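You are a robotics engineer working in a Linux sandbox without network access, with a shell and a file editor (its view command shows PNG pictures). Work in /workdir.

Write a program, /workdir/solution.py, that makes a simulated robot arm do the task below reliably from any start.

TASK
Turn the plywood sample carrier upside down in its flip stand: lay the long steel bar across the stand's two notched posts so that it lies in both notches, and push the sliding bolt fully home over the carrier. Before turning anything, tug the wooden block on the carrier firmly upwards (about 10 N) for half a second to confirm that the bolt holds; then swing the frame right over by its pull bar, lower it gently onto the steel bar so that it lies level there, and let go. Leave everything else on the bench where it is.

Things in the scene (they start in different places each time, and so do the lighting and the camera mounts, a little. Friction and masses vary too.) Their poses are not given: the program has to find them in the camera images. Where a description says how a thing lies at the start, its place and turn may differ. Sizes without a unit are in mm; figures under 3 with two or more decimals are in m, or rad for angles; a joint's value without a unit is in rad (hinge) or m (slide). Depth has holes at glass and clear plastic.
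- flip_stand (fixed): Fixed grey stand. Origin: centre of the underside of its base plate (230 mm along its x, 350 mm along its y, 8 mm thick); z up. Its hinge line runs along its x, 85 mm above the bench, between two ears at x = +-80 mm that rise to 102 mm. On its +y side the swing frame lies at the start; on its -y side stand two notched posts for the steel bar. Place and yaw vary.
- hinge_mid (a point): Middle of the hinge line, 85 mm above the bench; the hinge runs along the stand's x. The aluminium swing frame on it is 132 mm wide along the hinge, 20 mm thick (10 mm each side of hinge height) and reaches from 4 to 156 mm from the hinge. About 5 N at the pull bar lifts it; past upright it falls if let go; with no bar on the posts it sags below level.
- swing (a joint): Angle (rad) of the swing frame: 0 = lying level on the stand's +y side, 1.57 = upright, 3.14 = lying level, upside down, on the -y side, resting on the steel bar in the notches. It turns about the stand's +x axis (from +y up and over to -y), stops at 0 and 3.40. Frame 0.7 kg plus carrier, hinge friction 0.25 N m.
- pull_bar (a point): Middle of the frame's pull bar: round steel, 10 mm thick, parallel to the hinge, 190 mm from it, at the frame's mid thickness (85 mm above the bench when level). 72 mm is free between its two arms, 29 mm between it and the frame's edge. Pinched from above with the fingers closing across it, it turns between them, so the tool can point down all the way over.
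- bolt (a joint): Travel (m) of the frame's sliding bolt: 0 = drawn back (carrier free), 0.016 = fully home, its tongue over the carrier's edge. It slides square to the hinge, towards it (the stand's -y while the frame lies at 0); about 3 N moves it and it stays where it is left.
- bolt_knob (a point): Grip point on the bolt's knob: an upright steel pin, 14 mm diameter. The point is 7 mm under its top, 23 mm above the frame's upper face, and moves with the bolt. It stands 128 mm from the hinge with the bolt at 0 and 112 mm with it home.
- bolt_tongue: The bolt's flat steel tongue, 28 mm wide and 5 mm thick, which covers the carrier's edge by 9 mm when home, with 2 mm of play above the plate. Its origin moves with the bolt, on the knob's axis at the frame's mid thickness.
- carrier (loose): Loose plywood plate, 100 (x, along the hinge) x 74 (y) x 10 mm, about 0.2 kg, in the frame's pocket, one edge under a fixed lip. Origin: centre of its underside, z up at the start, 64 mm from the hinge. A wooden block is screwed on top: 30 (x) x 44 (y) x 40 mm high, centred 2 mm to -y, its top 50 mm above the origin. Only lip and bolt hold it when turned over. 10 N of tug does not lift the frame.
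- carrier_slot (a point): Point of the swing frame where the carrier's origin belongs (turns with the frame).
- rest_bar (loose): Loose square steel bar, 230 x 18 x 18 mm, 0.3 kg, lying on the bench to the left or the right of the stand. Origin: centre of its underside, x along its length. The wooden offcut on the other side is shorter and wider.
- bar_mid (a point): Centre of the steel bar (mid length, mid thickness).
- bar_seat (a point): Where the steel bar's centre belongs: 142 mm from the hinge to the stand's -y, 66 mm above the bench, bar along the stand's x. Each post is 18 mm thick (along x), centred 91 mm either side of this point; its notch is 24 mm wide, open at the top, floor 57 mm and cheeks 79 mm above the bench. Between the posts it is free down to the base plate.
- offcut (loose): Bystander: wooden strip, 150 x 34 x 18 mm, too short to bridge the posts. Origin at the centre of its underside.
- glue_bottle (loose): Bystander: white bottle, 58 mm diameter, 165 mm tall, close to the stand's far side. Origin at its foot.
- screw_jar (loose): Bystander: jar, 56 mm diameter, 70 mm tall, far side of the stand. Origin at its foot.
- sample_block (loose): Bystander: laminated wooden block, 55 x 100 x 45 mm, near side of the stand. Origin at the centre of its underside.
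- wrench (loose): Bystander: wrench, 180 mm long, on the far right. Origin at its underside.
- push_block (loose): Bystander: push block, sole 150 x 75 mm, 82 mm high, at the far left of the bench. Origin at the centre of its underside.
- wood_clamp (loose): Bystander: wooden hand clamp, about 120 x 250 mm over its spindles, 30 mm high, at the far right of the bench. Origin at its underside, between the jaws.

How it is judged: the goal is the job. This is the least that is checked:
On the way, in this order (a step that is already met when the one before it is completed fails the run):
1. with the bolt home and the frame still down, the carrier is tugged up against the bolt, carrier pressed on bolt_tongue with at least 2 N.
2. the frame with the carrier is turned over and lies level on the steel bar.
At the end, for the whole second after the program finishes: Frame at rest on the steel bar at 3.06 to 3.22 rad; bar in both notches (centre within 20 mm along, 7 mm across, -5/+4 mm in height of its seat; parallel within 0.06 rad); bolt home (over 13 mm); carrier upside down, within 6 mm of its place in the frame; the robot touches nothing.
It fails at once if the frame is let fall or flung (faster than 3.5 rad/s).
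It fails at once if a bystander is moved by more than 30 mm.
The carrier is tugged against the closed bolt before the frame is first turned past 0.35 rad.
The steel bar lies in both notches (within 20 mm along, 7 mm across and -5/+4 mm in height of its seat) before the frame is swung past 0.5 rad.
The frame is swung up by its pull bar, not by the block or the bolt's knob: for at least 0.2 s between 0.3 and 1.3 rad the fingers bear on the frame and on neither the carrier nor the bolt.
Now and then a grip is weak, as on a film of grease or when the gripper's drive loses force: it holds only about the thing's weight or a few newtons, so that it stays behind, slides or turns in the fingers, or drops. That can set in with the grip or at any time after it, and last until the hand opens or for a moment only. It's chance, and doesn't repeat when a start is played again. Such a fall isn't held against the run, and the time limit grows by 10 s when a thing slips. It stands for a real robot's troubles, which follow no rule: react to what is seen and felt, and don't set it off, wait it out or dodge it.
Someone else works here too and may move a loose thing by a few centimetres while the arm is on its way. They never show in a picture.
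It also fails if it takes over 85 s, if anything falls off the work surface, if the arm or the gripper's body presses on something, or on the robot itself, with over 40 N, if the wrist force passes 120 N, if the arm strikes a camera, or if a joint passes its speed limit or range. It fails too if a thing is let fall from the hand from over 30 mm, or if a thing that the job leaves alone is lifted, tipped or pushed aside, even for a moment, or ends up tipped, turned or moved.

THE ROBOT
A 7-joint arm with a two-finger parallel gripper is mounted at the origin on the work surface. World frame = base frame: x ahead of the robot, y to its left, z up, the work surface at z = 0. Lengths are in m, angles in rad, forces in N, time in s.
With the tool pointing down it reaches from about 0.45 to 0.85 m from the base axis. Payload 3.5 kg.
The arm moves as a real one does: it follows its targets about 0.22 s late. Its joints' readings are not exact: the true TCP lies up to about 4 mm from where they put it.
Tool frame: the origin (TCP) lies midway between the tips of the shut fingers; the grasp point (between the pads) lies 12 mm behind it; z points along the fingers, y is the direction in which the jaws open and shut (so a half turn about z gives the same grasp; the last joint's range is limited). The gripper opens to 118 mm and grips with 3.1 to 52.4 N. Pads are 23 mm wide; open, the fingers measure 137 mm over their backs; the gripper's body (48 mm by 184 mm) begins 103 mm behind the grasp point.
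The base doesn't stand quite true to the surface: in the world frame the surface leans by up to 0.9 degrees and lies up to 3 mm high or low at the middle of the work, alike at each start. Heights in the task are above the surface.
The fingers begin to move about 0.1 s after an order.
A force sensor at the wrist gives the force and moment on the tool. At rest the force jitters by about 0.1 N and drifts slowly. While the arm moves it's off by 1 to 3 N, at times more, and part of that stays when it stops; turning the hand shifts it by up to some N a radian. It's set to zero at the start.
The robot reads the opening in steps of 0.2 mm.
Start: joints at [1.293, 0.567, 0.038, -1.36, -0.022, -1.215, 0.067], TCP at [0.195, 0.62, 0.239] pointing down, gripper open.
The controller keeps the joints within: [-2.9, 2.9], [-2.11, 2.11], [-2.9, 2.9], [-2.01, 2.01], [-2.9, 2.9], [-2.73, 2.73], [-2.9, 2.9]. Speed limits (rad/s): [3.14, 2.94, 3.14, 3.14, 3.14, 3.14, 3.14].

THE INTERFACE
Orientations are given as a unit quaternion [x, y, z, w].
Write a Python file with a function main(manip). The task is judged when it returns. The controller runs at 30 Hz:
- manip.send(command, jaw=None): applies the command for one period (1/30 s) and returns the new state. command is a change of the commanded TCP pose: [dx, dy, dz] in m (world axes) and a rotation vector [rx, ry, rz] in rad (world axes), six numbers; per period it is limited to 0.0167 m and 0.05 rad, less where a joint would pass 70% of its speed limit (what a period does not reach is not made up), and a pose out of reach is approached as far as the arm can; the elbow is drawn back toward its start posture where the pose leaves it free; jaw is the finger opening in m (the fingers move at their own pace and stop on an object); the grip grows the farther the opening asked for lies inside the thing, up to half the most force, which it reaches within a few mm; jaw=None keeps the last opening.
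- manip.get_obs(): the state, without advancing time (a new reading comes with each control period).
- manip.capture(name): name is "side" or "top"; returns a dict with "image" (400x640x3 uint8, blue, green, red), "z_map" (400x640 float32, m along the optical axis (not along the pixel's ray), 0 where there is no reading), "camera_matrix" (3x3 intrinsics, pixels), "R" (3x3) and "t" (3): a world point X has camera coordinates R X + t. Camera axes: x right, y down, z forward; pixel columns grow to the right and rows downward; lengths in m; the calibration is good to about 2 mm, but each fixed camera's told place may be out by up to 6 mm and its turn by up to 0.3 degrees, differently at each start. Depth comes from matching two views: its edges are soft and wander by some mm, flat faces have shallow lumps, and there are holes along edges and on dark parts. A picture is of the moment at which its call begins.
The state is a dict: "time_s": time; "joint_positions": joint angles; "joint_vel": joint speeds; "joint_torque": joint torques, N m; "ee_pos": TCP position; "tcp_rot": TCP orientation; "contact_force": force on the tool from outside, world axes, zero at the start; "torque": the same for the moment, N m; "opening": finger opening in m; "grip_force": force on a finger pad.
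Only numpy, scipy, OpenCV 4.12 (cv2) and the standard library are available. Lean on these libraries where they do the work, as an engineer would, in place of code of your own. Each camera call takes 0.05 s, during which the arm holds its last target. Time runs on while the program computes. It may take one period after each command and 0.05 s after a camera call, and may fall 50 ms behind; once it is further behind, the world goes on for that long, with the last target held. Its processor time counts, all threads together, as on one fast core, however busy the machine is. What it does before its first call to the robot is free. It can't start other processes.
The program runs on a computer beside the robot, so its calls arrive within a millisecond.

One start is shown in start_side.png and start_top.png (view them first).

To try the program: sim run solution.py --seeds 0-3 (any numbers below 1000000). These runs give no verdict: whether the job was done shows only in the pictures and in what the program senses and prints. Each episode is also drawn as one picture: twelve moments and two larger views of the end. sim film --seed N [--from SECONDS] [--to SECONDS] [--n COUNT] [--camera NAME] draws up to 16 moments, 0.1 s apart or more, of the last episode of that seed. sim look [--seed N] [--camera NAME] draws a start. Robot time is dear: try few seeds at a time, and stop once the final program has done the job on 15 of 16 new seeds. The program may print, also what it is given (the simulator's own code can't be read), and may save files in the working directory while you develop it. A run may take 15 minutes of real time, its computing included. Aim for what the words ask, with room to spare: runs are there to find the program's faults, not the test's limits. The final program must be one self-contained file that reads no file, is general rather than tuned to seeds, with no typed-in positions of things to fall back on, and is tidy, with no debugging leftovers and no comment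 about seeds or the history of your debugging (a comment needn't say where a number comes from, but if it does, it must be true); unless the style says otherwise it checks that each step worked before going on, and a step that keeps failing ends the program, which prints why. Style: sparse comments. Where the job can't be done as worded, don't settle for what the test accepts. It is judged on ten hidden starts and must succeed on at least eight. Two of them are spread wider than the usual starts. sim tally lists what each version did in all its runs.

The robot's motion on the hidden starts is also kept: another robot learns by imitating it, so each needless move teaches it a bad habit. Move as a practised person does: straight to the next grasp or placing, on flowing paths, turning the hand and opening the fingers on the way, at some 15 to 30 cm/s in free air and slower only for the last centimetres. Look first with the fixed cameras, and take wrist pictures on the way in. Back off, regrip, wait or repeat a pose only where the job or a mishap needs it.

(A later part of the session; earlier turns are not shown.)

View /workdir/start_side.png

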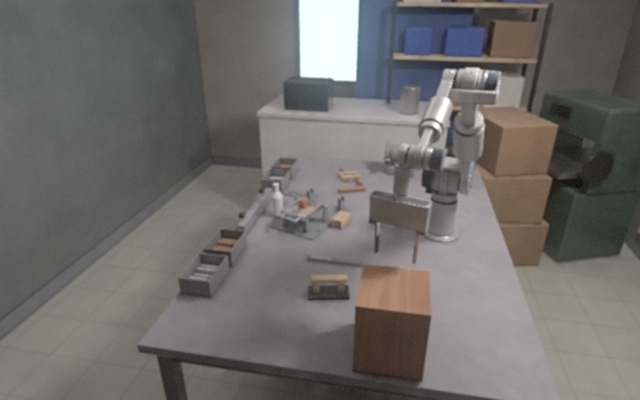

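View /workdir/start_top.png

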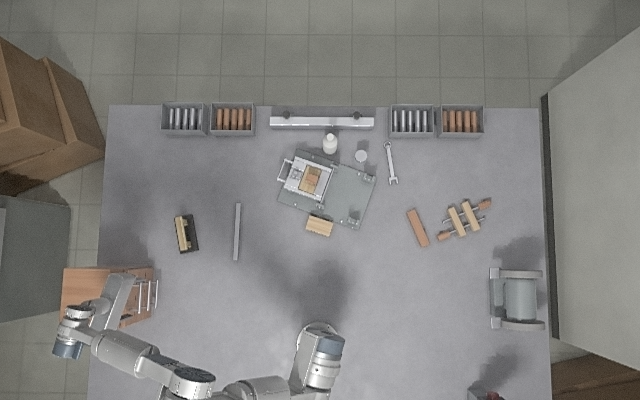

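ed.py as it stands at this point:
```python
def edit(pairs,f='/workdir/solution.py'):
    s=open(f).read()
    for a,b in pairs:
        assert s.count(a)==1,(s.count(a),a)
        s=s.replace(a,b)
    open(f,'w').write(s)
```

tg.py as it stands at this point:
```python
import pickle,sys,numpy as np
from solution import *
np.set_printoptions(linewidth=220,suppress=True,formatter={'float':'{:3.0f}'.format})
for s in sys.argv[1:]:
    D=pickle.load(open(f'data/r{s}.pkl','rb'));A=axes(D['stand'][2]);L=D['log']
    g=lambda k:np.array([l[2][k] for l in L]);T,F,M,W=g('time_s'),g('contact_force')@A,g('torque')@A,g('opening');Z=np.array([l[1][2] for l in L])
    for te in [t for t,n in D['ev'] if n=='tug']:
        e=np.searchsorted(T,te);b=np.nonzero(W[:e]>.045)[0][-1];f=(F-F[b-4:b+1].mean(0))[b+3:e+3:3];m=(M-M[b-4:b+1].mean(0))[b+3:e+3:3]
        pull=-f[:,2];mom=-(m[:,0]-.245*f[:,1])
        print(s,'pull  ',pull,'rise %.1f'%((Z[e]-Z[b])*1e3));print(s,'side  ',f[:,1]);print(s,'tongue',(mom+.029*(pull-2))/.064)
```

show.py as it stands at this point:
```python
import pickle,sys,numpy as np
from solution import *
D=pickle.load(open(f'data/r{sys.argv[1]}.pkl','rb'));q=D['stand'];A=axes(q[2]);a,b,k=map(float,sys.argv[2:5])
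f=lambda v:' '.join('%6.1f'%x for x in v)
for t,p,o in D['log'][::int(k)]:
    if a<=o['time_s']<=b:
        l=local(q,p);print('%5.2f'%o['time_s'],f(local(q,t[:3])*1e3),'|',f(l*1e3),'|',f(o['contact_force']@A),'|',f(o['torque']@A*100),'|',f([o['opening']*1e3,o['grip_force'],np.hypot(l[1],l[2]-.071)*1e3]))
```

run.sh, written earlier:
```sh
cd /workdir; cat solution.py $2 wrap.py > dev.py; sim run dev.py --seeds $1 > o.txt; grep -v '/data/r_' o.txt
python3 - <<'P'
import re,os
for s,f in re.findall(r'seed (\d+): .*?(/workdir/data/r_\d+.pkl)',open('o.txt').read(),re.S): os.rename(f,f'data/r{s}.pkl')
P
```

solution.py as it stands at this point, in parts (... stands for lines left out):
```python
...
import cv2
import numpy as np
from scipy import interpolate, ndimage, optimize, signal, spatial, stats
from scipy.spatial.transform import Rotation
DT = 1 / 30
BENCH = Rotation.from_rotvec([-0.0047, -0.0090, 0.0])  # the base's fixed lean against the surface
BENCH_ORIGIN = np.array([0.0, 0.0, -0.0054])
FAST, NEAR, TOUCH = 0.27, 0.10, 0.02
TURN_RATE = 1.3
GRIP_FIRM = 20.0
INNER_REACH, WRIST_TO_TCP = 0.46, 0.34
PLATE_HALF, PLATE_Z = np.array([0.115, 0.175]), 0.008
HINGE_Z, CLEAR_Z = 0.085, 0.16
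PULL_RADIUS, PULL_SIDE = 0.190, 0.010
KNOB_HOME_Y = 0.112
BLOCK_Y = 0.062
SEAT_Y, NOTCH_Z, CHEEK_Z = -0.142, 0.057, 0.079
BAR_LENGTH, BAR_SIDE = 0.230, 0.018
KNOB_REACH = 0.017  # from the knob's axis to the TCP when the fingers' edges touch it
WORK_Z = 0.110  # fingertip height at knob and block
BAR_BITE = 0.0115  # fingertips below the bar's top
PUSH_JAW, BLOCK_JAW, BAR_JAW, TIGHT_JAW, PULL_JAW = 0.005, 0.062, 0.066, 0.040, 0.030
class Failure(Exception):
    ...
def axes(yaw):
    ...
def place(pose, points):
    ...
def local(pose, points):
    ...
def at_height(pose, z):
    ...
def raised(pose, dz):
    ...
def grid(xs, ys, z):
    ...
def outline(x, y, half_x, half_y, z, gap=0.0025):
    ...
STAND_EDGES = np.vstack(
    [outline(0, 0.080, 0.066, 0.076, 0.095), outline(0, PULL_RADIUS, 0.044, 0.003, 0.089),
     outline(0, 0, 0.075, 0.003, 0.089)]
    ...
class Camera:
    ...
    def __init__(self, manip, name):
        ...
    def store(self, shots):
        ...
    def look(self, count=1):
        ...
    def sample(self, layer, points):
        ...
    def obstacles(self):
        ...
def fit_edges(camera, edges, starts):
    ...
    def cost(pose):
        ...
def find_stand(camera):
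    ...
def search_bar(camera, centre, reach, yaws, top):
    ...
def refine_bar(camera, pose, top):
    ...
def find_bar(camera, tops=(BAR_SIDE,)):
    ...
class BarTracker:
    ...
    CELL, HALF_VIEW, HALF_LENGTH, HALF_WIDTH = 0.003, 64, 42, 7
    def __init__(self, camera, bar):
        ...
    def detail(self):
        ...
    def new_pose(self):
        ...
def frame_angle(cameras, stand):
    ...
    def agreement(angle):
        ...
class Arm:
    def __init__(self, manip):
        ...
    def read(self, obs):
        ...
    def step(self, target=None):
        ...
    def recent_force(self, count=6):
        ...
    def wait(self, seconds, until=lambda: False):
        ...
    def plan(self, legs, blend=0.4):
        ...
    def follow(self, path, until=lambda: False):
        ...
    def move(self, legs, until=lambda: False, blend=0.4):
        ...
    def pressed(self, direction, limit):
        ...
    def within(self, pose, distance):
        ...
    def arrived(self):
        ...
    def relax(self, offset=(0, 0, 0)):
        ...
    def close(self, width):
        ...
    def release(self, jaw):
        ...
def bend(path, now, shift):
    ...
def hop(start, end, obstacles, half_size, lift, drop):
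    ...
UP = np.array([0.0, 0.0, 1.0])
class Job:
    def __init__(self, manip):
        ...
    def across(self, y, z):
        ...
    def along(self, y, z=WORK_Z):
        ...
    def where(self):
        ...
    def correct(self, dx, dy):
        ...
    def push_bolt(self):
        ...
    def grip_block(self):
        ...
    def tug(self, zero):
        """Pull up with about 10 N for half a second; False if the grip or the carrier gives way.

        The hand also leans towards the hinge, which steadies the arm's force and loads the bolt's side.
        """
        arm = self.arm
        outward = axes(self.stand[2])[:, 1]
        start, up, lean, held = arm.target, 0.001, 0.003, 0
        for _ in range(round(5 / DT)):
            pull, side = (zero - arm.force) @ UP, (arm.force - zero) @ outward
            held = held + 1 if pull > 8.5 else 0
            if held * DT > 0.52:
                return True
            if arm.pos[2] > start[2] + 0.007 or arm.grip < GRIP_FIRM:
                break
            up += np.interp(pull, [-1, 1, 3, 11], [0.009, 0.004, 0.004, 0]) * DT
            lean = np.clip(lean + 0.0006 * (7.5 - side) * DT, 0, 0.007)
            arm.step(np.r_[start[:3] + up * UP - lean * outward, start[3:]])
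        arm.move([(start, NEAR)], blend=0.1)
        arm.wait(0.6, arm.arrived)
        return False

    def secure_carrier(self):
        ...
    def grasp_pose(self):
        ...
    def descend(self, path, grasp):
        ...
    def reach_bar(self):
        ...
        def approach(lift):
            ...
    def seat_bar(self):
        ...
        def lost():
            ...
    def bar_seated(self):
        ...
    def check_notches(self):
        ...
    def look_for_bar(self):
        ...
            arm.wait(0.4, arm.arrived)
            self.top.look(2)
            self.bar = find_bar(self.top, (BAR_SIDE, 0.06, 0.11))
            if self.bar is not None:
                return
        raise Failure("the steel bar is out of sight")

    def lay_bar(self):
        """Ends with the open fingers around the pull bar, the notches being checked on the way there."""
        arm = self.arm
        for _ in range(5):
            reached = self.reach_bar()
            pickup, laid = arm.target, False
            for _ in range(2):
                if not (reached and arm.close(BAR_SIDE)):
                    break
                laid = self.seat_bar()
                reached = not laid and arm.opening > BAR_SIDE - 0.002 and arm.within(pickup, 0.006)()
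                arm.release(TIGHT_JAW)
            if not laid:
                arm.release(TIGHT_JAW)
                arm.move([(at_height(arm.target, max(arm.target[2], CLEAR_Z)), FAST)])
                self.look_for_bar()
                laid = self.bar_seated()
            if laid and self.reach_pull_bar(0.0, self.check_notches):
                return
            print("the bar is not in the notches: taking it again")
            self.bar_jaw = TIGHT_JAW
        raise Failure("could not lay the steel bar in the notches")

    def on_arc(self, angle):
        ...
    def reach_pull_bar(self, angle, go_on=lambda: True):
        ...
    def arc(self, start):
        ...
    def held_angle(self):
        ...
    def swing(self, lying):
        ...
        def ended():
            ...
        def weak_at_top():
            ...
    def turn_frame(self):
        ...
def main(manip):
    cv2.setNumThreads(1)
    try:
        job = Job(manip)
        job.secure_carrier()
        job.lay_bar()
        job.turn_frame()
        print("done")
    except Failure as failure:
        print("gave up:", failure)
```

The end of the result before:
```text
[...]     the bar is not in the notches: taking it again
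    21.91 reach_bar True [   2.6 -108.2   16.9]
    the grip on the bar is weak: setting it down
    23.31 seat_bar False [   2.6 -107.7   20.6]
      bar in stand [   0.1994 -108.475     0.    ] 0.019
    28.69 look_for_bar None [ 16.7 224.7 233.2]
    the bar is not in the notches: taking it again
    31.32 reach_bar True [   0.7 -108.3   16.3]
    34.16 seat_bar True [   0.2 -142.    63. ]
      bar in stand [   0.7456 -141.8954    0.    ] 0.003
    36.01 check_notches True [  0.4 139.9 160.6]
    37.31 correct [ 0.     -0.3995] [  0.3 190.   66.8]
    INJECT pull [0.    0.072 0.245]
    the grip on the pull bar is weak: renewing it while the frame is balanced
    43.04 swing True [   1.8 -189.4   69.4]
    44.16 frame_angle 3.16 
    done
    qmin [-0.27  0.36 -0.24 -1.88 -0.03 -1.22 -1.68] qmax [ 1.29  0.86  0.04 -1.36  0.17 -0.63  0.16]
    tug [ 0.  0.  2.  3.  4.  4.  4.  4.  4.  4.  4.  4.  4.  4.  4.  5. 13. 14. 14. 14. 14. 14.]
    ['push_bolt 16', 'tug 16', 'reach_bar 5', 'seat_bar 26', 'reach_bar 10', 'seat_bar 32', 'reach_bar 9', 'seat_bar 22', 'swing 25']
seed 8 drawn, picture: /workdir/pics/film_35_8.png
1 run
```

```bash
cd /workdir; python3 - <<'E'
from ed import edit
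s=open('solution.py').read()
def between(a,b): i=s.index(a); return s[i:s.index(b,i)]
edit([(between("    def lay_bar(","                arm.move([(at_height(arm.target, max("),'''    def fetch_bar(self):
        """Take the bar to the notches and let go, gripping once more if it had to be set down."""
        arm = self.arm
        reached = self.reach_bar()
        pickup = arm.target
        laid = reached and arm.close(BAR_SIDE) and self.seat_bar()
        if reached and not laid and abs(arm.opening - BAR_SIDE) < 0.002 and arm.within(pickup, 0.015)():
            arm.release(TIGHT_JAW)
            laid = self.descend(arm.plan([(pickup, 0.06)], 0.2), pickup) and arm.close(BAR_SIDE) and self.seat_bar()
        arm.release(TIGHT_JAW)
        return laid

    def lay_bar(self):
        """Ends with the open fingers around the pull bar, the notches being checked on the way there."""
        arm = self.arm
        for _ in range(5):
            laid = self.fetch_bar()
            if not laid:
'''),
('''            if held * DT > 0.52:
''','''            if held * DT > 0.52:
                print(f"the bolt held a tug of {(zero - arm.recent_force(held)) @ UP:.0f} N")
'''),
('''self.check_notches):
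''','''self.check_notches):
                print(f"the bar lies in the notches, {abs(local(self.stand, self.bar[:3])[0]) * 1e3:.0f} mm off centre")
'''),
('''0.13):
''','''0.13):
                print(f"the frame lies over at {angle:.2f} rad" + (", set down on the bar" if level else ""))
'''),
('        print("done")\n',''),
])
E
cat solution.py; bash run.sh 6,7,11,12; python3 tg.py 6 7 11 12
```

```text
"""Bolt and tug the carrier, lay the rest bar in its notches, and swing the frame over onto it.

The bolt and the tug come first: touching knob and block fixes the stand's place well enough for the notches.
Points are in the bench frame (the world frame levelled to the surface). A flat pose is (x, y, yaw);
a hand pose is (x, y, z, yaw, pitch), pitch being about the jaw axis.
"""
import cv2
import numpy as np
from scipy import interpolate, ndimage, optimize, signal, spatial, stats
from scipy.spatial.transform import Rotation

DT = 1 / 30
BENCH = Rotation.from_rotvec([-0.0047, -0.0090, 0.0])  # the base's fixed lean against the surface
BENCH_ORIGIN = np.array([0.0, 0.0, -0.0054])

FAST, NEAR, TOUCH = 0.27, 0.10, 0.02
TURN_RATE = 1.3
GRIP_FIRM = 20.0
INNER_REACH, WRIST_TO_TCP = 0.46, 0.34

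PLATE_HALF, PLATE_Z = np.array([0.115, 0.175]), 0.008
HINGE_Z, CLEAR_Z = 0.085, 0.16
PULL_RADIUS, PULL_SIDE = 0.190, 0.010
KNOB_HOME_Y = 0.112
BLOCK_Y = 0.062
SEAT_Y, NOTCH_Z, CHEEK_Z = -0.142, 0.057, 0.079
BAR_LENGTH, BAR_SIDE = 0.230, 0.018

KNOB_REACH = 0.017  # from the knob's axis to the TCP when the fingers' edges touch it
WORK_Z = 0.110  # fingertip height at knob and block
BAR_BITE = 0.0115  # fingertips below the bar's top
PUSH_JAW, BLOCK_JAW, BAR_JAW, TIGHT_JAW, PULL_JAW = 0.005, 0.062, 0.066, 0.040, 0.030


class Failure(Exception):
    pass


# ---------------------------------------------------------------- geometry

def axes(yaw):
    return Rotation.from_euler("z", yaw).as_matrix()


def place(pose, points):
    return np.asarray(points) @ axes(pose[2]).T + [pose[0], pose[1], 0]


def local(pose, points):
    return (np.asarray(points) - [pose[0], pose[1], 0]) @ axes(pose[2])


def at_height(pose, z):
    return np.r_[pose[:2], z, pose[3:]]


def raised(pose, dz):
    return at_height(pose, pose[2] + dz)


def grid(xs, ys, z):
    x, y = np.meshgrid(xs, ys, indexing="ij")
    return np.dstack([x, y, np.full_like(x, z)])


def outline(x, y, half_x, half_y, z, gap=0.0025):
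    """Pairs of points just inside and just outside a level rectangle."""
    pairs = []
    for s in (-1, 1):
        for u in np.linspace(-1, 1, int(half_x / 0.002) + 3)[1:-1]:
            pairs.append([[x + u * half_x, y + s * (half_y + d), z] for d in (-gap, gap)])
        for u in np.linspace(-1, 1, int(half_y / 0.002) + 3)[1:-1]:
            pairs.append([[x + s * (half_x + d), y + u * half_y, z] for d in (-gap, gap)])
    return np.array(pairs)


# Frame, pull bar, hinge pin, pull bar arms, ears and notch cheeks.
STAND_EDGES = np.vstack(
    [outline(0, 0.080, 0.066, 0.076, 0.095), outline(0, PULL_RADIUS, 0.044, 0.003, 0.089),
     outline(0, 0, 0.075, 0.003, 0.089)]
    + [outline(s * 0.040, 0.173, 0.004, 0.017, 0.090) for s in (-1, 1)]
    + [outline(s * 0.080, 0, 0.004, 0.016, 0.102) for s in (-1, 1)]
    + [outline(s * 0.091, SEAT_Y + d, 0.009, 0.005, CHEEK_Z) for s in (-1, 1) for d in (-0.017, 0.017)])


# ---------------------------------------------------------------- vision

class Camera:
    """A fixed camera, its tilt and depth scale corrected against the bench top."""

    def __init__(self, manip, name):
        self.manip, self.name = manip, name
        shots = [manip.capture(name) for _ in range(2)]
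        shot = shots[0]
        self.K = shot["camera_matrix"]
        told = shot["R"] @ BENCH.as_matrix()
        self.eye = -told.T @ (shot["t"] + shot["R"] @ BENCH_ORIGIN)
        v, u = np.indices(shot["z_map"].shape)
        rays = np.dstack([u, v, np.ones_like(u)]) @ np.linalg.inv(self.K).T
        points = (self.eye + rays[::2, ::2] @ told * shot["z_map"][::2, ::2, None]).reshape(-1, 3)
        points = points[(abs(points[:, 2]) < 0.05) & (abs(points[:, :2]).max(1) < 1.1)]
        terms = np.c_[points[:, :2] - self.eye[:2], np.ones(len(points))]
        keep = np.ones(len(points), bool)
        for _ in range(6):
            plane = np.linalg.lstsq(terms[keep], points[keep, 2], rcond=None)[0]
            off = points[:, 2] - terms @ plane
            keep = abs(off) < 2.3 * off[keep].std()
        self.R = told @ Rotation.from_rotvec([plane[1], -plane[0], 0]).as_matrix()
        self.scale = self.eye[2] / (self.eye[2] - plane[2])
        self.rays = np.float32(rays @ self.R)
        self.store(shots)
        self.first_height = None

    def store(self, shots):
        self.image = np.mean([s["image"] for s in shots], 0, dtype=np.float32)
        self.grey = cv2.cvtColor(self.image, cv2.COLOR_BGR2GRAY)
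        depths = np.array([s["z_map"] for s in shots])
        total, count = depths.sum(0), (depths > 0).sum(0, dtype=np.float32)
        total, count = (np.where(count > 0, layer, cv2.blur(layer, (3, 3))) for layer in (total, count))
        self.depth = np.float32(self.scale * total / np.where(count > 0.1, count, np.nan))
        self.height = np.float32(self.eye[2] + self.rays[..., 2] * self.depth)

    def look(self, count=1):
        if self.first_height is None:
            self.first_height = self.height
        self.store([self.manip.capture(self.name) for _ in range(count)])

    def sample(self, layer, points):
        p = (points - self.eye) @ (self.K @ self.R).T
        return cv2.remap(layer, np.float32(p[..., :2] / p[..., 2:]), None, cv2.INTER_LINEAR)

    def obstacles(self):
        mask = ndimage.binary_opening((self.height > 0.03) & (self.height < 0.2), np.ones((2, 2)))
        points = self.eye + self.rays[mask] * self.depth[mask][:, None]
        return points[np.hypot(points[:, 0], points[:, 1]) > 0.2]


def fit_edges(camera, edges, starts):
    """The flat pose near the best start at which the outlines are brightest against their surroundings."""
    def cost(pose):
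        grey = camera.sample(camera.grey, place(pose, edges))
        return -np.tanh((grey[:, 0] - grey[:, 1]) / 40).mean()

    start = min(starts, key=cost)
    simplex = start + np.vstack([np.zeros(3), np.diag([0.002, 0.002, 0.015])])
    fit = optimize.minimize(cost, start, method="Nelder-Mead",
                            options=dict(initial_simplex=simplex, xatol=3e-4, fatol=1e-2, maxfev=120))
    return fit.x, -fit.fun


def find_stand(camera):
    points = grid(np.arange(0.25, 0.92, 0.004), np.arange(-0.5, 0.55, 0.004), 0.095)
    height = camera.sample(camera.height, points)
    mask = cv2.morphologyEx(np.uint8((height > 0.07) & (height < 0.16)), cv2.MORPH_CLOSE, np.ones((5, 5)))
    mask = cv2.morphologyEx(mask, cv2.MORPH_OPEN, cv2.getStructuringElement(cv2.MORPH_ELLIPSE, (11, 11)))
    labels, count = ndimage.label(mask)
    if not count:
        return None
    boxes = [cv2.minAreaRect(np.float32(points[labels == i + 1][:, :2])) for i in range(count)]
    centre, _, angle = min(boxes, key=lambda box: np.linalg.norm(np.sort(box[1]) - [0.132, 0.155]))
    yaws = np.add.outer(np.radians(angle + 90 * np.arange(-2, 2)), np.linspace(-0.09, 0.09, 7)).ravel()
    starts = [np.r_[place([*centre, yaw], [dx, dy - 0.080, 0])[:2], yaw]
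              for yaw in yaws for dx in (-0.004, 0, 0.004) for dy in (-0.004, 0, 0.004)]
    pose, contrast = fit_edges(camera, STAND_EDGES, starts)
    return pose if contrast > 0.25 else None


def search_bar(camera, centre, reach, yaws, top):
    """Score and flat pose of the best grey ridge of the bar's size; what the arm hides counts neither way."""
    cell = 0.004
    span = cell * np.arange(-round(reach / cell), round(reach / cell) + 1)
    n = len(span)
    points = grid(centre[0] + span, centre[1] + span, top)
    colour = camera.sample(camera.image, points)
    rise = camera.sample(camera.height, points) - top
    wood = colour[..., 2] - colour[..., 0] > 0.2 * colour[..., 2]
    foreign = wood | (abs(rise) > 0.035) | (np.hypot(points[..., 0], points[..., 1]) > 0.9)
    if camera.first_height is not None:
        before = camera.sample(camera.first_height, points)
        foreign |= (before > 0.032) & (rise + top - before < 0.008)
    layers = np.float32(np.dstack([colour.mean(2), np.clip(np.nan_to_num(rise, nan=-0.01), -0.06, 0.04),
                                   foreign, rise < 0.12]))
    found = []
    for yaw in yaws:
        turn = cv2.getRotationMatrix2D((n // 2, n // 2), -np.degrees(yaw), 1)
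        grey, rise, foreign, seen = cv2.split(cv2.blur(cv2.warpAffine(layers, turn, (n, n)), (1, 7)))
        ridge = np.clip((rise - np.maximum(np.roll(rise, 5, 1), np.roll(rise, -5, 1))) / 0.012, -0.5, 1)
        edges = sum(np.minimum(abs(np.roll(grey, s, 1) - np.roll(grey, 3 * s, 1)), 20) for s in (-1, 1)) / 40
        evidence = (ridge + edges - 2 * foreign - 0.8) * cv2.blur(seen, (5, 1)) ** 2
        score = cv2.blur(evidence, (1, int(BAR_LENGTH / cell)), borderType=cv2.BORDER_CONSTANT)
        i, j = np.unravel_index(score.argmax(), score.shape)
        found.append((score[i, j], np.r_[place([*centre[:2], yaw], [span[i], span[j], 0])[:2], yaw]))
    return max(found, key=lambda item: item[0])


def refine_bar(camera, pose, top):
    starts = [np.r_[place(pose, [dx, 0, 0])[:2], pose[2] + turn] for dx in (-0.006, 0, 0.006) for turn in (-0.03, 0, 0.03)]
    fitted, _ = fit_edges(camera, outline(0, 0, BAR_LENGTH / 2, BAR_SIDE / 2, top), starts)
    return fitted if np.linalg.norm(fitted[:2] - pose[:2]) < 0.016 else pose


def find_bar(camera, tops=(BAR_SIDE,)):
    """The bar's top centre, yaw and pitch, laid out as a hand pose; None unless both its ends are in view."""
    yaws = np.radians(np.arange(-90, 90, 3))
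    score, pose, top = max(((*search_bar(camera, [0.5, 0], 0.8, yaws, top), top) for top in tops),
                           key=lambda item: item[0])
    if score < 0.45:
        return None
    pose = refine_bar(camera, pose, top)
    if (camera.sample(camera.height, place(pose, grid([-0.125, 0.125], [0.0], top))) > 0.2).any():
        return None
    along = np.linspace(-0.1, 0.1, 41)
    heights = np.nan_to_num(camera.sample(camera.height, place(pose, grid(along, [0, -0.025, 0.025], top))), nan=top)
    slope, level = stats.siegelslopes(heights[:, 0], along)
    level += 0.2 * (level - np.median(heights[:, 1:]))  # soft depth makes thin things read low
    if level < 0.033:
        slope, level = 0.0, BAR_SIDE
    centre = camera.eye + (np.r_[pose[:2], top] - camera.eye) * (camera.eye[2] - level) / (camera.eye[2] - top)
    return np.r_[centre, pose[2], -np.arctan(slope)]


class BarTracker:
    """Finds the bar again by its looks in the camera's last picture, even with most of it behind the arm."""
    CELL, HALF_VIEW, HALF_LENGTH, HALF_WIDTH = 0.003, 64, 42, 7

    def __init__(self, camera, bar):
        self.camera, self.origin = camera, bar[[0, 1, 3]]
        n = self.HALF_VIEW
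        span = self.CELL * np.arange(-n, n + 1)
        self.points = place(self.origin, grid(span, span, bar[2]))
        self.ceiling = bar[2] + 0.07
        self.background, seen = self.detail()
        patch = np.s_[n - self.HALF_LENGTH:n + self.HALF_LENGTH + 1, n - self.HALF_WIDTH:n + self.HALF_WIDTH + 1]
        self.background *= seen
        self.template = self.background[patch].copy()
        self.background[patch] = 0
        self.offset = np.zeros(3, int)

    def detail(self):
        grey = np.log(self.camera.sample(self.camera.grey, self.points) + 5)
        detail = np.tanh((cv2.GaussianBlur(grey, (0, 0), 0.8) - cv2.GaussianBlur(grey, (0, 0), 2.2)) / 0.06)
        seen = cv2.erode(np.float32(self.camera.sample(self.camera.height, self.points) < self.ceiling), np.ones((3, 3)))
        return detail, seen

    def new_pose(self):
        """The bar's flat pose in a fresh picture if it has clearly changed, else None."""
        self.camera.look()
        detail, seen = self.detail()
        layers = np.dstack([(detail - self.background) * seen, seen])
        yaws = np.linspace(-0.6, 0.6, 41)
        scores = []
        for yaw in yaws:
            turn = cv2.getRotationMatrix2D((self.HALF_VIEW,) * 2, -np.degrees(yaw), 1)
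            change, visible = cv2.split(cv2.warpAffine(layers, turn, seen.shape))
            scores.append(2.5 * cv2.matchTemplate(change, self.template, cv2.TM_CCORR)
                          - cv2.matchTemplate(visible, self.template ** 2, cv2.TM_CCORR))
        scores = np.array(scores) / (np.sum(self.template ** 2) + 1e-6)
        middle = np.array(scores.shape) // 2
        best = np.array(np.unravel_index(scores.argmax(), scores.shape))
        gain = scores.max() - scores[tuple(middle + self.offset)]
        if scores.max() < 0.12 or gain < 0.03 or (abs(best - middle - self.offset) < [3, 2, 2]).all():
            return None
        self.offset = best - middle
        yaw = self.origin[2] + yaws[best[0]]
        return np.r_[place([*self.origin[:2], yaw], [*self.CELL * self.offset[1:], 0])[:2], yaw]


def frame_angle(cameras, stand):
    """The swing angle at which the frame best explains the depth pictures."""
    plate = grid(np.linspace(-0.058, 0.058, 15), np.linspace(0.04, 0.15, 15), 0.0)

    def agreement(angle):
        points = place(stand, plate @ Rotation.from_euler("x", angle).as_matrix().T + [0, 0, HINGE_Z])
        total = 0.0
        for camera in cameras:
            beyond = camera.sample(camera.depth, points) - (points - camera.eye) @ camera.R[2] + 0.012
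            total += np.nansum(np.exp(-(beyond / 0.02) ** 2) - (beyond > 0.04))
        return total

    return max(np.arange(0, 3.41, 0.02), key=agreement)


# ---------------------------------------------------------------- motion

class Arm:
    def __init__(self, manip):
        self.manip = manip
        self.read(manip.get_obs())
        self.rot = Rotation.from_quat(self.obs["tcp_rot"])
        x = self.rot.as_matrix()[:, 0]
        self.target = np.r_[self.pos, np.arctan2(x[1], x[0]), 0.0]
        self.jaw = None
        self.forces = [self.force]

    def read(self, obs):
        self.obs = obs
        self.pos = BENCH.apply(obs["ee_pos"] - BENCH_ORIGIN, inverse=True)
        self.force = np.array(obs["contact_force"])
        self.opening, self.grip = obs["opening"], obs["grip_force"]

    def step(self, target=None):
        change = np.zeros(5) if target is None else target - self.target
        excess = max(1.0, np.linalg.norm(change[:3]) / 0.016, np.linalg.norm(change[3:]) / 0.048)
        target = self.target + change / excess
        rot = BENCH * Rotation.from_euler("xyz", [np.pi, target[4], target[3]])
        command = np.r_[BENCH.apply(target[:3] - self.target[:3]), (rot * self.rot.inv()).as_rotvec()]
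        self.read(self.manip.send(command, self.jaw))
        self.target, self.rot = target, rot
        self.forces.append(self.force)

    def recent_force(self, count=6):
        return np.median(self.forces[-count:], axis=0)

    def wait(self, seconds, until=lambda: False):
        for _ in range(round(seconds / DT)):
            if until():
                return True
            self.step()
        return until()

    def plan(self, legs, blend=0.4):
        """Targets, one per period, through (pose, speed) legs, with corners and speed changes rounded."""
        poses = np.array([self.target] + [pose for pose, _ in legs])
< truncated lines 324-568 >
..."""
        arm = self.arm
        pickup = arm.target
        seat_z = NOTCH_Z + BAR_SIDE - BAR_BITE

        def lost():
            return arm.opening < BAR_SIDE - 0.005

        legs = hop(pickup, self.across(SEAT_Y, seat_z), self.obstacles, (0.135, 0.035), 0.05, 0.06)
        for shift in (0, 0.004, -0.004, 0.008, -0.008):
            seat = self.across(SEAT_Y + shift, seat_z)
            path = arm.plan(legs + [(raised(seat, 0.032), NEAR), (raised(seat, 0.006), 0.04),
                                    (raised(seat, -0.011), 0.013)])
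            if shift == 0:
                close_by = arm.within(pickup, 0.03)
                arm.follow(path, lambda: arm.grip < GRIP_FIRM or not close_by())
                if arm.grip < GRIP_FIRM and not lost():
                    print("the grip on the bar is weak: setting it down")
                    arm.move([(raised(pickup, 0.001), 0.06)], arm.pressed(UP, 7.0), blend=0.2)
                    arm.wait(0.5, arm.arrived)
                    return False
            arm.follow(path, lambda: lost() or np.linalg.norm(arm.target[:3] - seat[:3]) < 0.029)
            landed = arm.pressed(UP, 8.0)
            if not lost():
                arm.follow(path, lambda: lost() or landed())
            if lost():
                return False
            high = arm.pos[2] - seat_z
            arm.relax()
            if high < 0.014:
                return True
            print("the bar landed on a cheek: trying beside it")
            arm.move([(raised(seat, max(high + 0.008, 0.032)), NEAR)], blend=0.2)
            arm.wait(0.5, arm.arrived)
            legs = []
        return False

    def bar_seated(self):
        x, y, z = local(self.stand, self.bar[:3])
        return (abs(x) < 0.014 and abs(y - SEAT_Y) < 0.009 and z > 0.04
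                and abs(np.sin(self.bar[3] - self.stand[2])) < 0.06)

    def check_notches(self):
        """Note where the bar now lies; True if that is in both notches."""
        self.top.look()
        top = NOTCH_Z + BAR_SIDE
        yaws = self.stand[2] + np.linspace(-0.12, 0.12, 7)
        score, pose = search_bar(self.top, self.across(SEAT_Y, top), 0.18, yaws, top)
        if score > 0.4:
            x, y, yaw = refine_bar(self.top, pose, top)
            self.bar = np.array([x, y, top, yaw, 0.0])
        else:
            self.look_for_bar()
        return self.bar_seated()

    def look_for_bar(self):
        """Search the whole bench, drawing the arm aside if it hides the bar."""
        arm = self.arm
        for aside in (0.0, 0.6, 0.6, -2.0):
            if aside:
                bearings = np.arctan2(arm.target[1], arm.target[0]) + np.linspace(0, aside, 4)[1:]
                arm.move([(at_height(arm.target, 0.21), FAST)]
                         + [(np.array([0.55 * np.cos(b), 0.55 * np.sin(b), 0.23, b, 0]), FAST)
                            for b in np.clip(bearings, -1.0, 1.1)])
            arm.wait(0.4, arm.arrived)
            self.top.look(2)
            self.bar = find_bar(self.top, (BAR_SIDE, 0.06, 0.11))
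            if self.bar is not None:
                return
        raise Failure("the steel bar is out of sight")

    def fetch_bar(self):
        """Take the bar to the notches and let go, gripping once more if it had to be set down."""
        arm = self.arm
        reached = self.reach_bar()
        pickup = arm.target
        laid = reached and arm.close(BAR_SIDE) and self.seat_bar()
        if reached and not laid and abs(arm.opening - BAR_SIDE) < 0.002 and arm.within(pickup, 0.015)():
            arm.release(TIGHT_JAW)
            laid = self.descend(arm.plan([(pickup, 0.06)], 0.2), pickup) and arm.close(BAR_SIDE) and self.seat_bar()
        arm.release(TIGHT_JAW)
        return laid

    def lay_bar(self):
        """Ends with the open fingers around the pull bar, the notches being checked on the way there."""
        arm = self.arm
        for _ in range(5):
            laid = self.fetch_bar()
            if not laid:
                arm.move([(at_height(arm.target, max(arm.target[2], CLEAR_Z)), FAST)])
                self.look_for_bar()
                laid = self.bar_seated()
            if laid and self.reach_pull_bar(0.0, self.check_notches):
                print(f"the bar lies in the notches, {abs(local(self.stand, self.bar[:3])[0]) * 1e3:.0f} mm off centre")
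                return
            print("the bar is not in the notches: taking it again")
            self.bar_jaw = TIGHT_JAW
        raise Failure("could not lay the steel bar in the notches")

    def on_arc(self, angle):
        # With the hand just inside the circle, the turning pull bar rolls on the outer pad:
        # towards the fingertips on the way up, and back on the way down.
        radius = PULL_RADIUS - np.interp(angle, [0, 0.1, 1.6, 2.2], [0, 0.0007, 0.0007, 0.002])
        bite = np.interp(angle, [0, 1.6, np.pi], [0.019, 0.011, 0.017])
        return self.across(radius * np.cos(angle), HINGE_Z + radius * np.sin(angle) - bite)

    def reach_pull_bar(self, angle, go_on=lambda: True):
        """Bring the open fingers around the pull bar, unless a check made just short of it says no."""
        arm = self.arm
        grasp = self.on_arc(angle)
        path = arm.plan(hop(arm.target, grasp, self.obstacles, (0.03, 0.045), 0.02, 0.06)
                        + [(raised(grasp, 0.030), 0.15), (grasp, 0.07)])
        arm.follow(path, arm.within(grasp, 0.11))
        if not go_on():
            return False
        arm.jaw = PULL_JAW if angle == 0 else BAR_JAW
        self.descend(path, grasp)
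        return True

    def arc(self, start):
        angles = np.arange(start + 0.02, np.pi + 0.07, 0.02)
        speeds = np.interp(angles, [0, 0.3, np.pi - 0.45, np.pi - 0.03], [0.08, 0.2, 0.2, 0.016])
        return self.arm.plan([(self.on_arc(a), v) for a, v in zip(angles, speeds)], blend=0.2)

    def held_angle(self):
        return np.arccos(np.clip(self.where()[1] / PULL_RADIUS, -1, 1))

    def swing(self, lying):
        """Grip the pull bar and swing the frame over; True if it is still held when it meets the steel bar, level."""
        arm = self.arm
        zero, end_z = arm.recent_force(), self.on_arc(np.pi)[2]
        if not arm.close(PULL_SIDE):
            return False
        if lying:
            self.correct(0, self.where()[1] - PULL_RADIUS)

        def ended():
            load = arm.force - zero
            if np.linalg.norm(load) > 90:
                arm.relax()
                raise Failure("the frame is blocked")
            landed = self.where()[1] < 0 and arm.pos[2] < end_z + 0.035 and load[2] > 7
            return landed or arm.opening < PULL_SIDE / 2

        def weak_at_top():
            return arm.grip < GRIP_FIRM and abs(local(self.stand, arm.target[:3])[1]) < 0.03

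        path = self.arc(0.0 if lying else self.held_angle())
        arm.follow(path, lambda: ended() or weak_at_top())
        if weak_at_top() and not ended():
            print("the grip on the pull bar is weak: renewing it while the frame is balanced")
            arm.wait(0.6, arm.arrived)
            arm.release(PULL_JAW)
            arm.close(PULL_SIDE)
            path = self.arc(self.held_angle())
        if not ended():
            arm.follow(path, ended)
        if arm.opening < PULL_SIDE / 2:
            return False
        arm.relax()
        return abs(arm.pos[2] - end_z) < 0.011

    def turn_frame(self):
        arm = self.arm
        angle = 0.0
        for _ in range(4):
            level = self.swing(angle == 0)
            arm.release(PULL_JAW)
            arm.move([(raised(arm.target, 0.06), 0.2)])
            arm.wait(0.5, arm.arrived)
            self.top.look()
            angle = frame_angle([self.top, Camera(self.manip, "side")], self.stand)
            if abs(angle - np.pi) < (0.3 if level else 0.13):
                print(f"the frame lies over at {angle:.2f} rad" + (", set down on the bar" if level else ""))
                return
            if angle > 2.6:
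                raise Failure("the frame is over but does not lie level on the steel bar")
            print("the frame is not over: taking the pull bar again")
            angle = angle if angle > 0.6 else 0.0
            self.reach_pull_bar(angle)
        raise Failure("could not swing the frame over")


def main(manip):
    cv2.setNumThreads(1)
    try:
        job = Job(manip)
        job.secure_carrier()
        job.lay_bar()
        job.turn_frame()
    except Failure as failure:
        print("gave up:", failure)
seed 6: ran (28.12 s, 0.42 s of it while the program computed)
  peaks (forces smoothed over 0.04 s; joint_speed as a share of its limit): {'wrist_N': 31.73, 'joint_speed': 0.2}
  printed:
    stand [ 0.4989  0.0596 -0.083 ] bar [ 0.3808  0.393   0.018  -1.0656 -0.    ]
    4.70 correct [ 0.     -3.8354] [  0.  128.9 110.2]
    4.90 push_bolt True [  0.2 128.1 110.3]
    6.20 correct [0.4674 0.    ] [  0.   62.4 110.2]
    6.43 tug False [  0.3  61.5 110.7]
    the tug met no hold: gripping again
    7.43 correct [-0.1561  0.    ] [ -0.   61.6 110.9]
    8.77 tug False [ -0.7  59.2 113.8]
    the tug met no hold: gripping again
    9.77 correct [0.287 0.   ] [  0.   62.  110.5]
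    the bolt held a tug of 12 N
    10.83 tug True [  0.4  61.6 112.8]
    13.63 reach_bar True [-144.6  323.4    9.8]
    18.10 seat_bar True [   0.2 -141.8   63.7]
      bar in stand [  -2.4348 -142.5222    0.    ] 0.004
    19.95 check_notches True [ -1.3 134.9 157.1]
    the bar lies in the notches, 2 mm off centre
    21.22 correct [0.     0.1078] [ -0.6 190.   63.8]
    25.62 swing True [  -2.4 -189.6   76.5]
    26.77 frame_angle 3.18 
    the frame lies over at 3.18 rad, set down on the bar
    qmin [-0.04  0.33 -0.57 -1.92 -0.07 -1.22 -1.24] qmax [ 1.29  0.71  0.05 -1.36  0.48 -0.56  0.41]
    tug [ 0.  1. -0.  0.  0.]
    tug [-1. -3. -5. -4. -1.  3.  4.  4.  4. 10. 13. 14. 14.  1.  1.  1.]
    tug [-2. -1. -1. -1. -1.  1.  3. 11. 11. 12. 12. 12. 12.]
    ['push_bolt 14', 'tug 2', 'tug 16', 'tug 18', 'reach_bar 6', 'seat_bar 26', 'swing 31']
seed 7: ran (25.66 s, 0.49 s of it while the program computed)
  peaks (forces smoothed over 0.04 s; joint_speed as a share of its limit): {'wrist_N': 24.7, 'joint_speed': 0.26}
  printed:
    stand [ 0.5483  0.0672 -0.0205] bar [ 0.5483 -0.396   0.018  -1.0149 -0.    ]
    4.64 correct [ 0.     -0.6826] [  0.3 129.  110.2]
    4.84 push_bolt True [  0.4 128.2 110.3]
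    6.14 correct [1.4666 0.    ] [  0.   62.5 110.3]
    the bolt held a tug of 11 N
    7.34 tug True [ -0.2  61.5 111.9]
    10.91 reach_bar True [  10.3 -463.    10.3]
    14.91 seat_bar True [   0.2 -141.8   60.6]
      bar in stand [   1.4333 -141.2741    0.    ] 0.009
    16.76 check_notches True [  0.4 139.  157.2]
    the bar lies in the notches, 1 mm off centre
    18.02 correct [ 0.    -0.737] [ -0.1 190.   66.4]
    23.09 swing True [  -1.4 -189.3   61.9]
    24.27 frame_angle 3.18 
    the frame lies over at 3.18 rad, set down on the bar
    qmin [-0.45  0.39 -0.41 -1.83 -0.03 -1.22 -1.29] qmax [ 1.29  0.93  0.04 -1.36  0.38 -0.68  0.52]
    tug [-5. -1. -1. -2.  4.  5.  4.  8. 10. 11. 12. 12. 12. 12. 12.]
    ['push_bolt 13', 'tug 18', 'reach_bar 7', 'seat_bar 23', 'swing 27']
seed 11: ran (25.19 s, 0.46 s of it while the program computed)
  peaks (forces smoothed over 0.04 s; joint_speed as a share of its limit): {'wrist_N': 48.76, 'joint_speed': 0.5}
  printed:
    stand [ 0.5848 -0.1047 -0.3309] bar [ 0.4298 -0.4521  0.018   0.8999 -0.    ]
    5.47 correct [ 0.     -2.3343] [  0.  128.9 110.1]
    5.67 push_bolt True [  0.4 127.9 110.3]
    7.03 correct [0.2753 0.    ] [ -0.   62.5 110.2]
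    the bolt held a tug of 11 N
    8.03 tug True [  0.6  61.7 112. ]
    11.33 reach_bar True [ -32.5 -377.9    9.8]
    14.83 seat_bar True [   0.1 -141.8   63.6]
      bar in stand [  -2.7722 -142.1395    0.    ] 0.005
    16.68 check_notches True [ -0.5 137.5 157.8]
    the bar lies in the notches, 3 mm off centre
    17.98 correct [ 0.     -0.4362] [  0.1 190.   66.2]
    22.68 swing True [  -0.1 -189.4   67.1]
    23.83 frame_angle 3.14 
    the frame lies over at 3.14 rad, set down on the bar
    qmin [-0.74  0.44 -0.32 -1.72 -0.03 -1.22 -1.72] qmax [ 1.29  0.8   0.04 -1.36  0.26 -0.7   0.47]
    tug [ 1.  1.  1.  3.  4.  8. 10. 11. 11. 12. 11. 11.]
    ['push_bolt 12', 'tug 17', 'reach_bar 3', 'seat_bar 57', 'swing 31']
seed 12: ran (25.89 s, 0.49 s of it while the program computed)
  peaks (forces smoothed over 0.04 s; joint_speed as a share of its limit): {'wrist_N': 23.81, 'joint_speed': 0.27}
  printed:
    stand [ 0.5986  0.0344 -0.2272] bar [ 0.5421 -0.3944  0.018  -1.4586 -0.    ]
    5.01 correct [ 0.     -0.9248] [  0.1 128.9 110.1]
    5.21 push_bolt True [  0.2 128.5 110.2]
    6.51 correct [-0.0376  0.    ] [  0.   62.8 110. ]
    the bolt held a tug of 11 N
    7.54 tug True [  0.1  61.8 111.9]
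    11.31 reach_bar True [  42.1 -430.3   10.3]
    15.18 seat_bar True [   0.1 -141.8   60.9]
      bar in stand [  -0.4253 -141.6815    0.    ] -0.001
    17.02 check_notches True [  1.6 138.7 160.6]
    the bar lies in the notches, 0 mm off centre
    18.36 correct [0.     0.2278] [  0.3 190.   66.5]
    23.36 swing True [   0.5 -189.4   62.7]
    24.51 frame_angle 3.16 
    the frame lies over at 3.16 rad, set down on the bar
    qmin [-0.45  0.45 -0.42 -1.77 -0.05 -1.22 -1.14] qmax [ 1.29  0.93  0.05 -1.36  0.39 -0.72  0.7 ]
    tug [ 1.  1.  2.  2.  3.  6.  9. 10. 11. 11. 11. 11.]
    ['push_bolt 13', 'tug 14', 'reach_bar 14', 'seat_bar 21', 'swing 24']
seed 6 drawn, picture: /workdir/pics/film_39_6.png
seed 7 drawn, picture: /workdir/pics/film_39_7.png
seed 11 drawn, picture: /workdir/pics/film_39_11.png
seed 12 drawn, picture: /workdir/pics/film_39_12.png
4 run
6 pull   [  0   0   1  -0   0] rise 0.5
6 side   [  0   1   0   1   0]
6 tongue [ -0   0   0   0  -0]
6 pull   [ -0  -1  -3  -5  -4  -1   3   4   4   4  10  13  14  14   1   1] rise 2.9
6 side   [  0   0  -1  -1   1   2   2   3   4   5   6   6   6   6   1   1]
6 tongue [ -1  -1  -4  -5  -3  -1   1   1   1   1   5   7   7   8  -0   1]
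6 pull   [ -0  -1  -1  -1  -1  -1   2   5  11  12  12  12  12  12] rise 2.2
6 side   [  0  -0  -0  -0   1   1   5  11  13  13  12  12  12  12]
6 tongue [ -1  -1  -1  -1  -0   1   1   1   9   9   9   9   9   8]
7 pull   [  0  -2  -1  -1   0   4   5   5   8  11  11  12  12  12  12] rise 1.9
7 side   [ -0   1  -1   1   2   7   8   8   8   8   8   8   8   8   7]
7 tongue [ -1  -1  -1   0  -0   2   2   2   5   7   7   7   7   7   7]
11 pull   [  0   1   1   1   3   4   8  10  11  11  12  12  11] rise 2.0
11 side   [ -0   1   0   0   7  10  11  12  12  12  12  12  12]
11 tongue [ -1   0  -0   0   2   1   4   5   7   7   7   7   7]
12 pull   [  0   1   1   2   3   4   6   9  10  11  11  11  11] rise 2.0
12 side   [ -0  -0   0   0   4   7   8   9   9   9   9   9   9]
12 tongue [ -1  -1  -1  -0   0   0   3   6   7   8   8   8   8]
```

```bash
cd /workdir; python3 show.py 6 21 25.7 10; python3 - <<'E'
from ed import edit
edit([("np.pi + 0.07","np.pi + 0.11"),("end_z) < 0.011","end_z) < 0.012"),
("pose[2] + turn] for dx","pose[2] + turn]\n              for dx"),
("        seen = cv2.erode(np.float32(self.camera.sample(self.camera.height, self.points) < self.ceiling), np.ones((3, 3)))\n        return detail, seen",
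"        seen = self.camera.sample(self.camera.height, self.points) < self.ceiling\n        return detail, cv2.erode(np.float32(seen), np.ones((3, 3)))"),
("True if it is still held when it meets the steel bar, level.","True if it meets the steel bar level and still held."),
("0.001, 0.003, 0","0.001, 0.003, 0"),
])
E
md5sum solution.py; sim run solution.py --seeds 1000-1003; sim run solution.py --seeds 1004-1007
```

```text
21.08   -0.0  189.9   66.0 |   -0.4  189.4   64.2 |    3.5   -5.4    0.1 |  -15.6   -9.2   21.5 |   16.1    0.0  189.6
21.42   -0.0  189.2   77.3 |   -0.5  190.0   65.7 |    1.8   -4.7   -5.9 |    2.8   30.0   11.4 |    9.4   26.2  190.1
21.75    0.0  179.5  127.0 |   -0.6  187.7   93.0 |    5.7    1.1   -4.0 |  150.5  -62.9    9.8 |    9.4   26.2  189.0
22.08    0.0  149.0  185.8 |   -0.8  170.7  148.9 |    4.7    2.3   -4.4 |  157.1  -28.1    6.2 |    9.6   26.2  187.6
22.42   -0.0  100.6  231.2 |   -1.2  133.1  202.8 |    3.9    0.7   -2.7 |  126.1   -2.0    8.8 |    9.6   26.2  187.3
22.75   -0.0   39.9  257.6 |   -1.7   79.1  241.9 |   -4.3   -6.9  -15.5 |  -50.8  152.1    4.4 |    9.6   26.2  188.3
23.08   -0.0  -26.1  260.6 |   -2.2   19.0  259.9 |   -8.0   -4.2  -13.5 |   30.3  236.5    3.4 |    9.6   26.1  189.8
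23.42   -0.0  -88.5  238.2 |   -2.5  -47.3  255.7 |   -7.1   -4.0    0.3 |   38.3  215.6   -0.1 |    9.6   26.2  190.7
23.75   -0.0 -139.8  196.3 |   -2.6 -108.3  228.9 |   -8.2   -6.5    0.8 |   -0.9  238.2   -8.1 |    9.6   26.3  191.5
24.08    0.0 -173.7  141.1 |   -2.5 -156.3  181.4 |   -4.9   -3.1   -2.2 |   50.5  191.8    6.6 |    9.6   26.1  191.3
24.42    0.0 -184.8  103.2 |   -2.5 -181.4  130.4 |   -5.4   -3.8   -2.4 |   42.1  177.7    7.1 |    9.6   26.1  190.9
24.75    0.0 -187.3   84.9 |   -2.5 -188.0  100.7 |   -5.4   -2.5   -1.8 |   70.7  175.7    5.0 |    9.6   26.1  190.3
25.08   -0.0 -187.8   76.2 |   -2.4 -189.3   86.3 |   -4.7   -1.5   -1.8 |   80.6  179.3    5.4 |    9.6   26.1  189.9
25.42    0.0 -188.0   70.8 |   -2.4 -189.6   79.2 |   -4.9   -1.5   -1.4 |   86.8  181.9    4.7 |    9.6   26.1  189.8
9a11e8e021478380935117ff03a79a19  solution.py
seed 1000: ran (24.14 s, 0.38 s of it while the program computed)
  peaks (forces smoothed over 0.04 s; joint_speed as a share of its limit): {'wrist_N': 31.81, 'joint_speed': 0.5}; upsets: ['rest_bar was moved 30 mm at 8.7 s']
  printed:
    the bolt held a tug of 12 N
    the bar has been moved
    the bar lies in the notches, 1 mm off centre
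    the frame lies over at 3.16 rad, set down on the bar
seed 1001: ran (25.27 s, 0.37 s of it while the program computed)
  peaks (forces smoothed over 0.04 s; joint_speed as a share of its limit): {'wrist_N': 31.1, 'joint_speed': 0.47}; upsets: ['rest_bar was moved 31 mm at 1.8 s']
  printed:
    the bolt held a tug of 12 N
    the bar has been moved
    the bar lies in the notches, 0 mm off centre
    the frame lies over at 3.18 rad, set down on the bar
seed 1002: ran (30.47 s, 0.3 s of it while the program computed)
  peaks (forces smoothed over 0.04 s; joint_speed as a share of its limit): {'wrist_N': 31.96, 'joint_speed': 0.46}
  printed:
    the tug met no hold: gripping again
    the bolt held a tug of 17 N
    the bar lies in the notches, 3 mm off centre
    the frame lies over at 3.18 rad, set down on the bar
seed 1003: ran (34.23 s, 1.93 s of it while the program computed)
  peaks (forces smoothed over 0.04 s; joint_speed as a share of its limit): {'wrist_N': 56.74, 'joint_speed': 0.51}; upsets: ['rest_bar was moved 34 mm at 1.2 s']
  printed:
    the bolt held a tug of 11 N
    the bar has been moved
    the bar has been moved
    the bar has been moved
    the bar has been moved
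    the bar is not in the notches: taking it again
    the grip on the bar is weak: setting it down
    the bar is not in the notches: taking it again
    the bar lies in the notches, 0 mm off centre
    the frame lies over at 3.14 rad, set down on the bar
seed 1000 drawn, picture: /workdir/pics/film_43_1000.png
seed 1001 drawn, picture: /workdir/pics/film_43_1001.png
seed 1002 drawn, picture: /workdir/pics/film_43_1002.png
seed 1003 drawn, picture: /workdir/pics/film_43_1003.png
4 run
seed 1004: ran (24.34 s, 0.34 s of it while the program computed)
  peaks (forces smoothed over 0.04 s; joint_speed as a share of its limit): {'wrist_N': 48.24, 'joint_speed': 0.49}; upsets: ['rest_bar was moved 32 mm at 8.9 s']
  printed:
    the bolt held a tug of 12 N
    the bar has been moved
    the bar lies in the notches, 1 mm off centre
    the frame lies over at 3.14 rad, set down on the bar
seed 1005: ran (25.71 s, 0.34 s of it while the program computed)
  peaks (forces smoothed over 0.04 s; joint_speed as a share of its limit): {'wrist_N': 34.01, 'joint_speed': 0.45}
  printed:
    the bolt held a tug of 21 N
    the bar lies in the notches, 1 mm off centre
    the frame lies over at 3.16 rad, set down on the bar
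seed 1006: ran (24.67 s, 0.37 s of it while the program computed)
  peaks (forces smoothed over 0.04 s; joint_speed as a share of its limit): {'wrist_N': 37.55, 'joint_speed': 0.42}; upsets: ['rest_bar was moved 27 mm at 9.5 s']
  printed:
    the bolt held a tug of 11 N
    the bar has been moved
    the bar lies in the notches, 1 mm off centre
    the frame lies over at 3.20 rad, set down on the bar
seed 1007: ran (24.46 s, 0.36 s of it while the program computed)
  peaks (forces smoothed over 0.04 s; joint_speed as a share of its limit): {'wrist_N': 56.11, 'joint_speed': 0.51}; upsets: ['rest_bar was moved 19 mm at 8.7 s']
  printed:
    the bolt held a tug of 12 N
    the bar has been moved
    the bar lies in the notches, 2 mm off centre
    the frame lies over at 3.14 rad, set down on the bar
seed 1004 drawn, picture: /workdir/pics/film_47_1004.png
seed 1005 drawn, picture: /workdir/pics/film_47_1005.png
seed 1006 drawn, picture: /workdir/pics/film_47_1006.png
seed 1007 drawn, picture: /workdir/pics/film_47_1007.png
4 run
```

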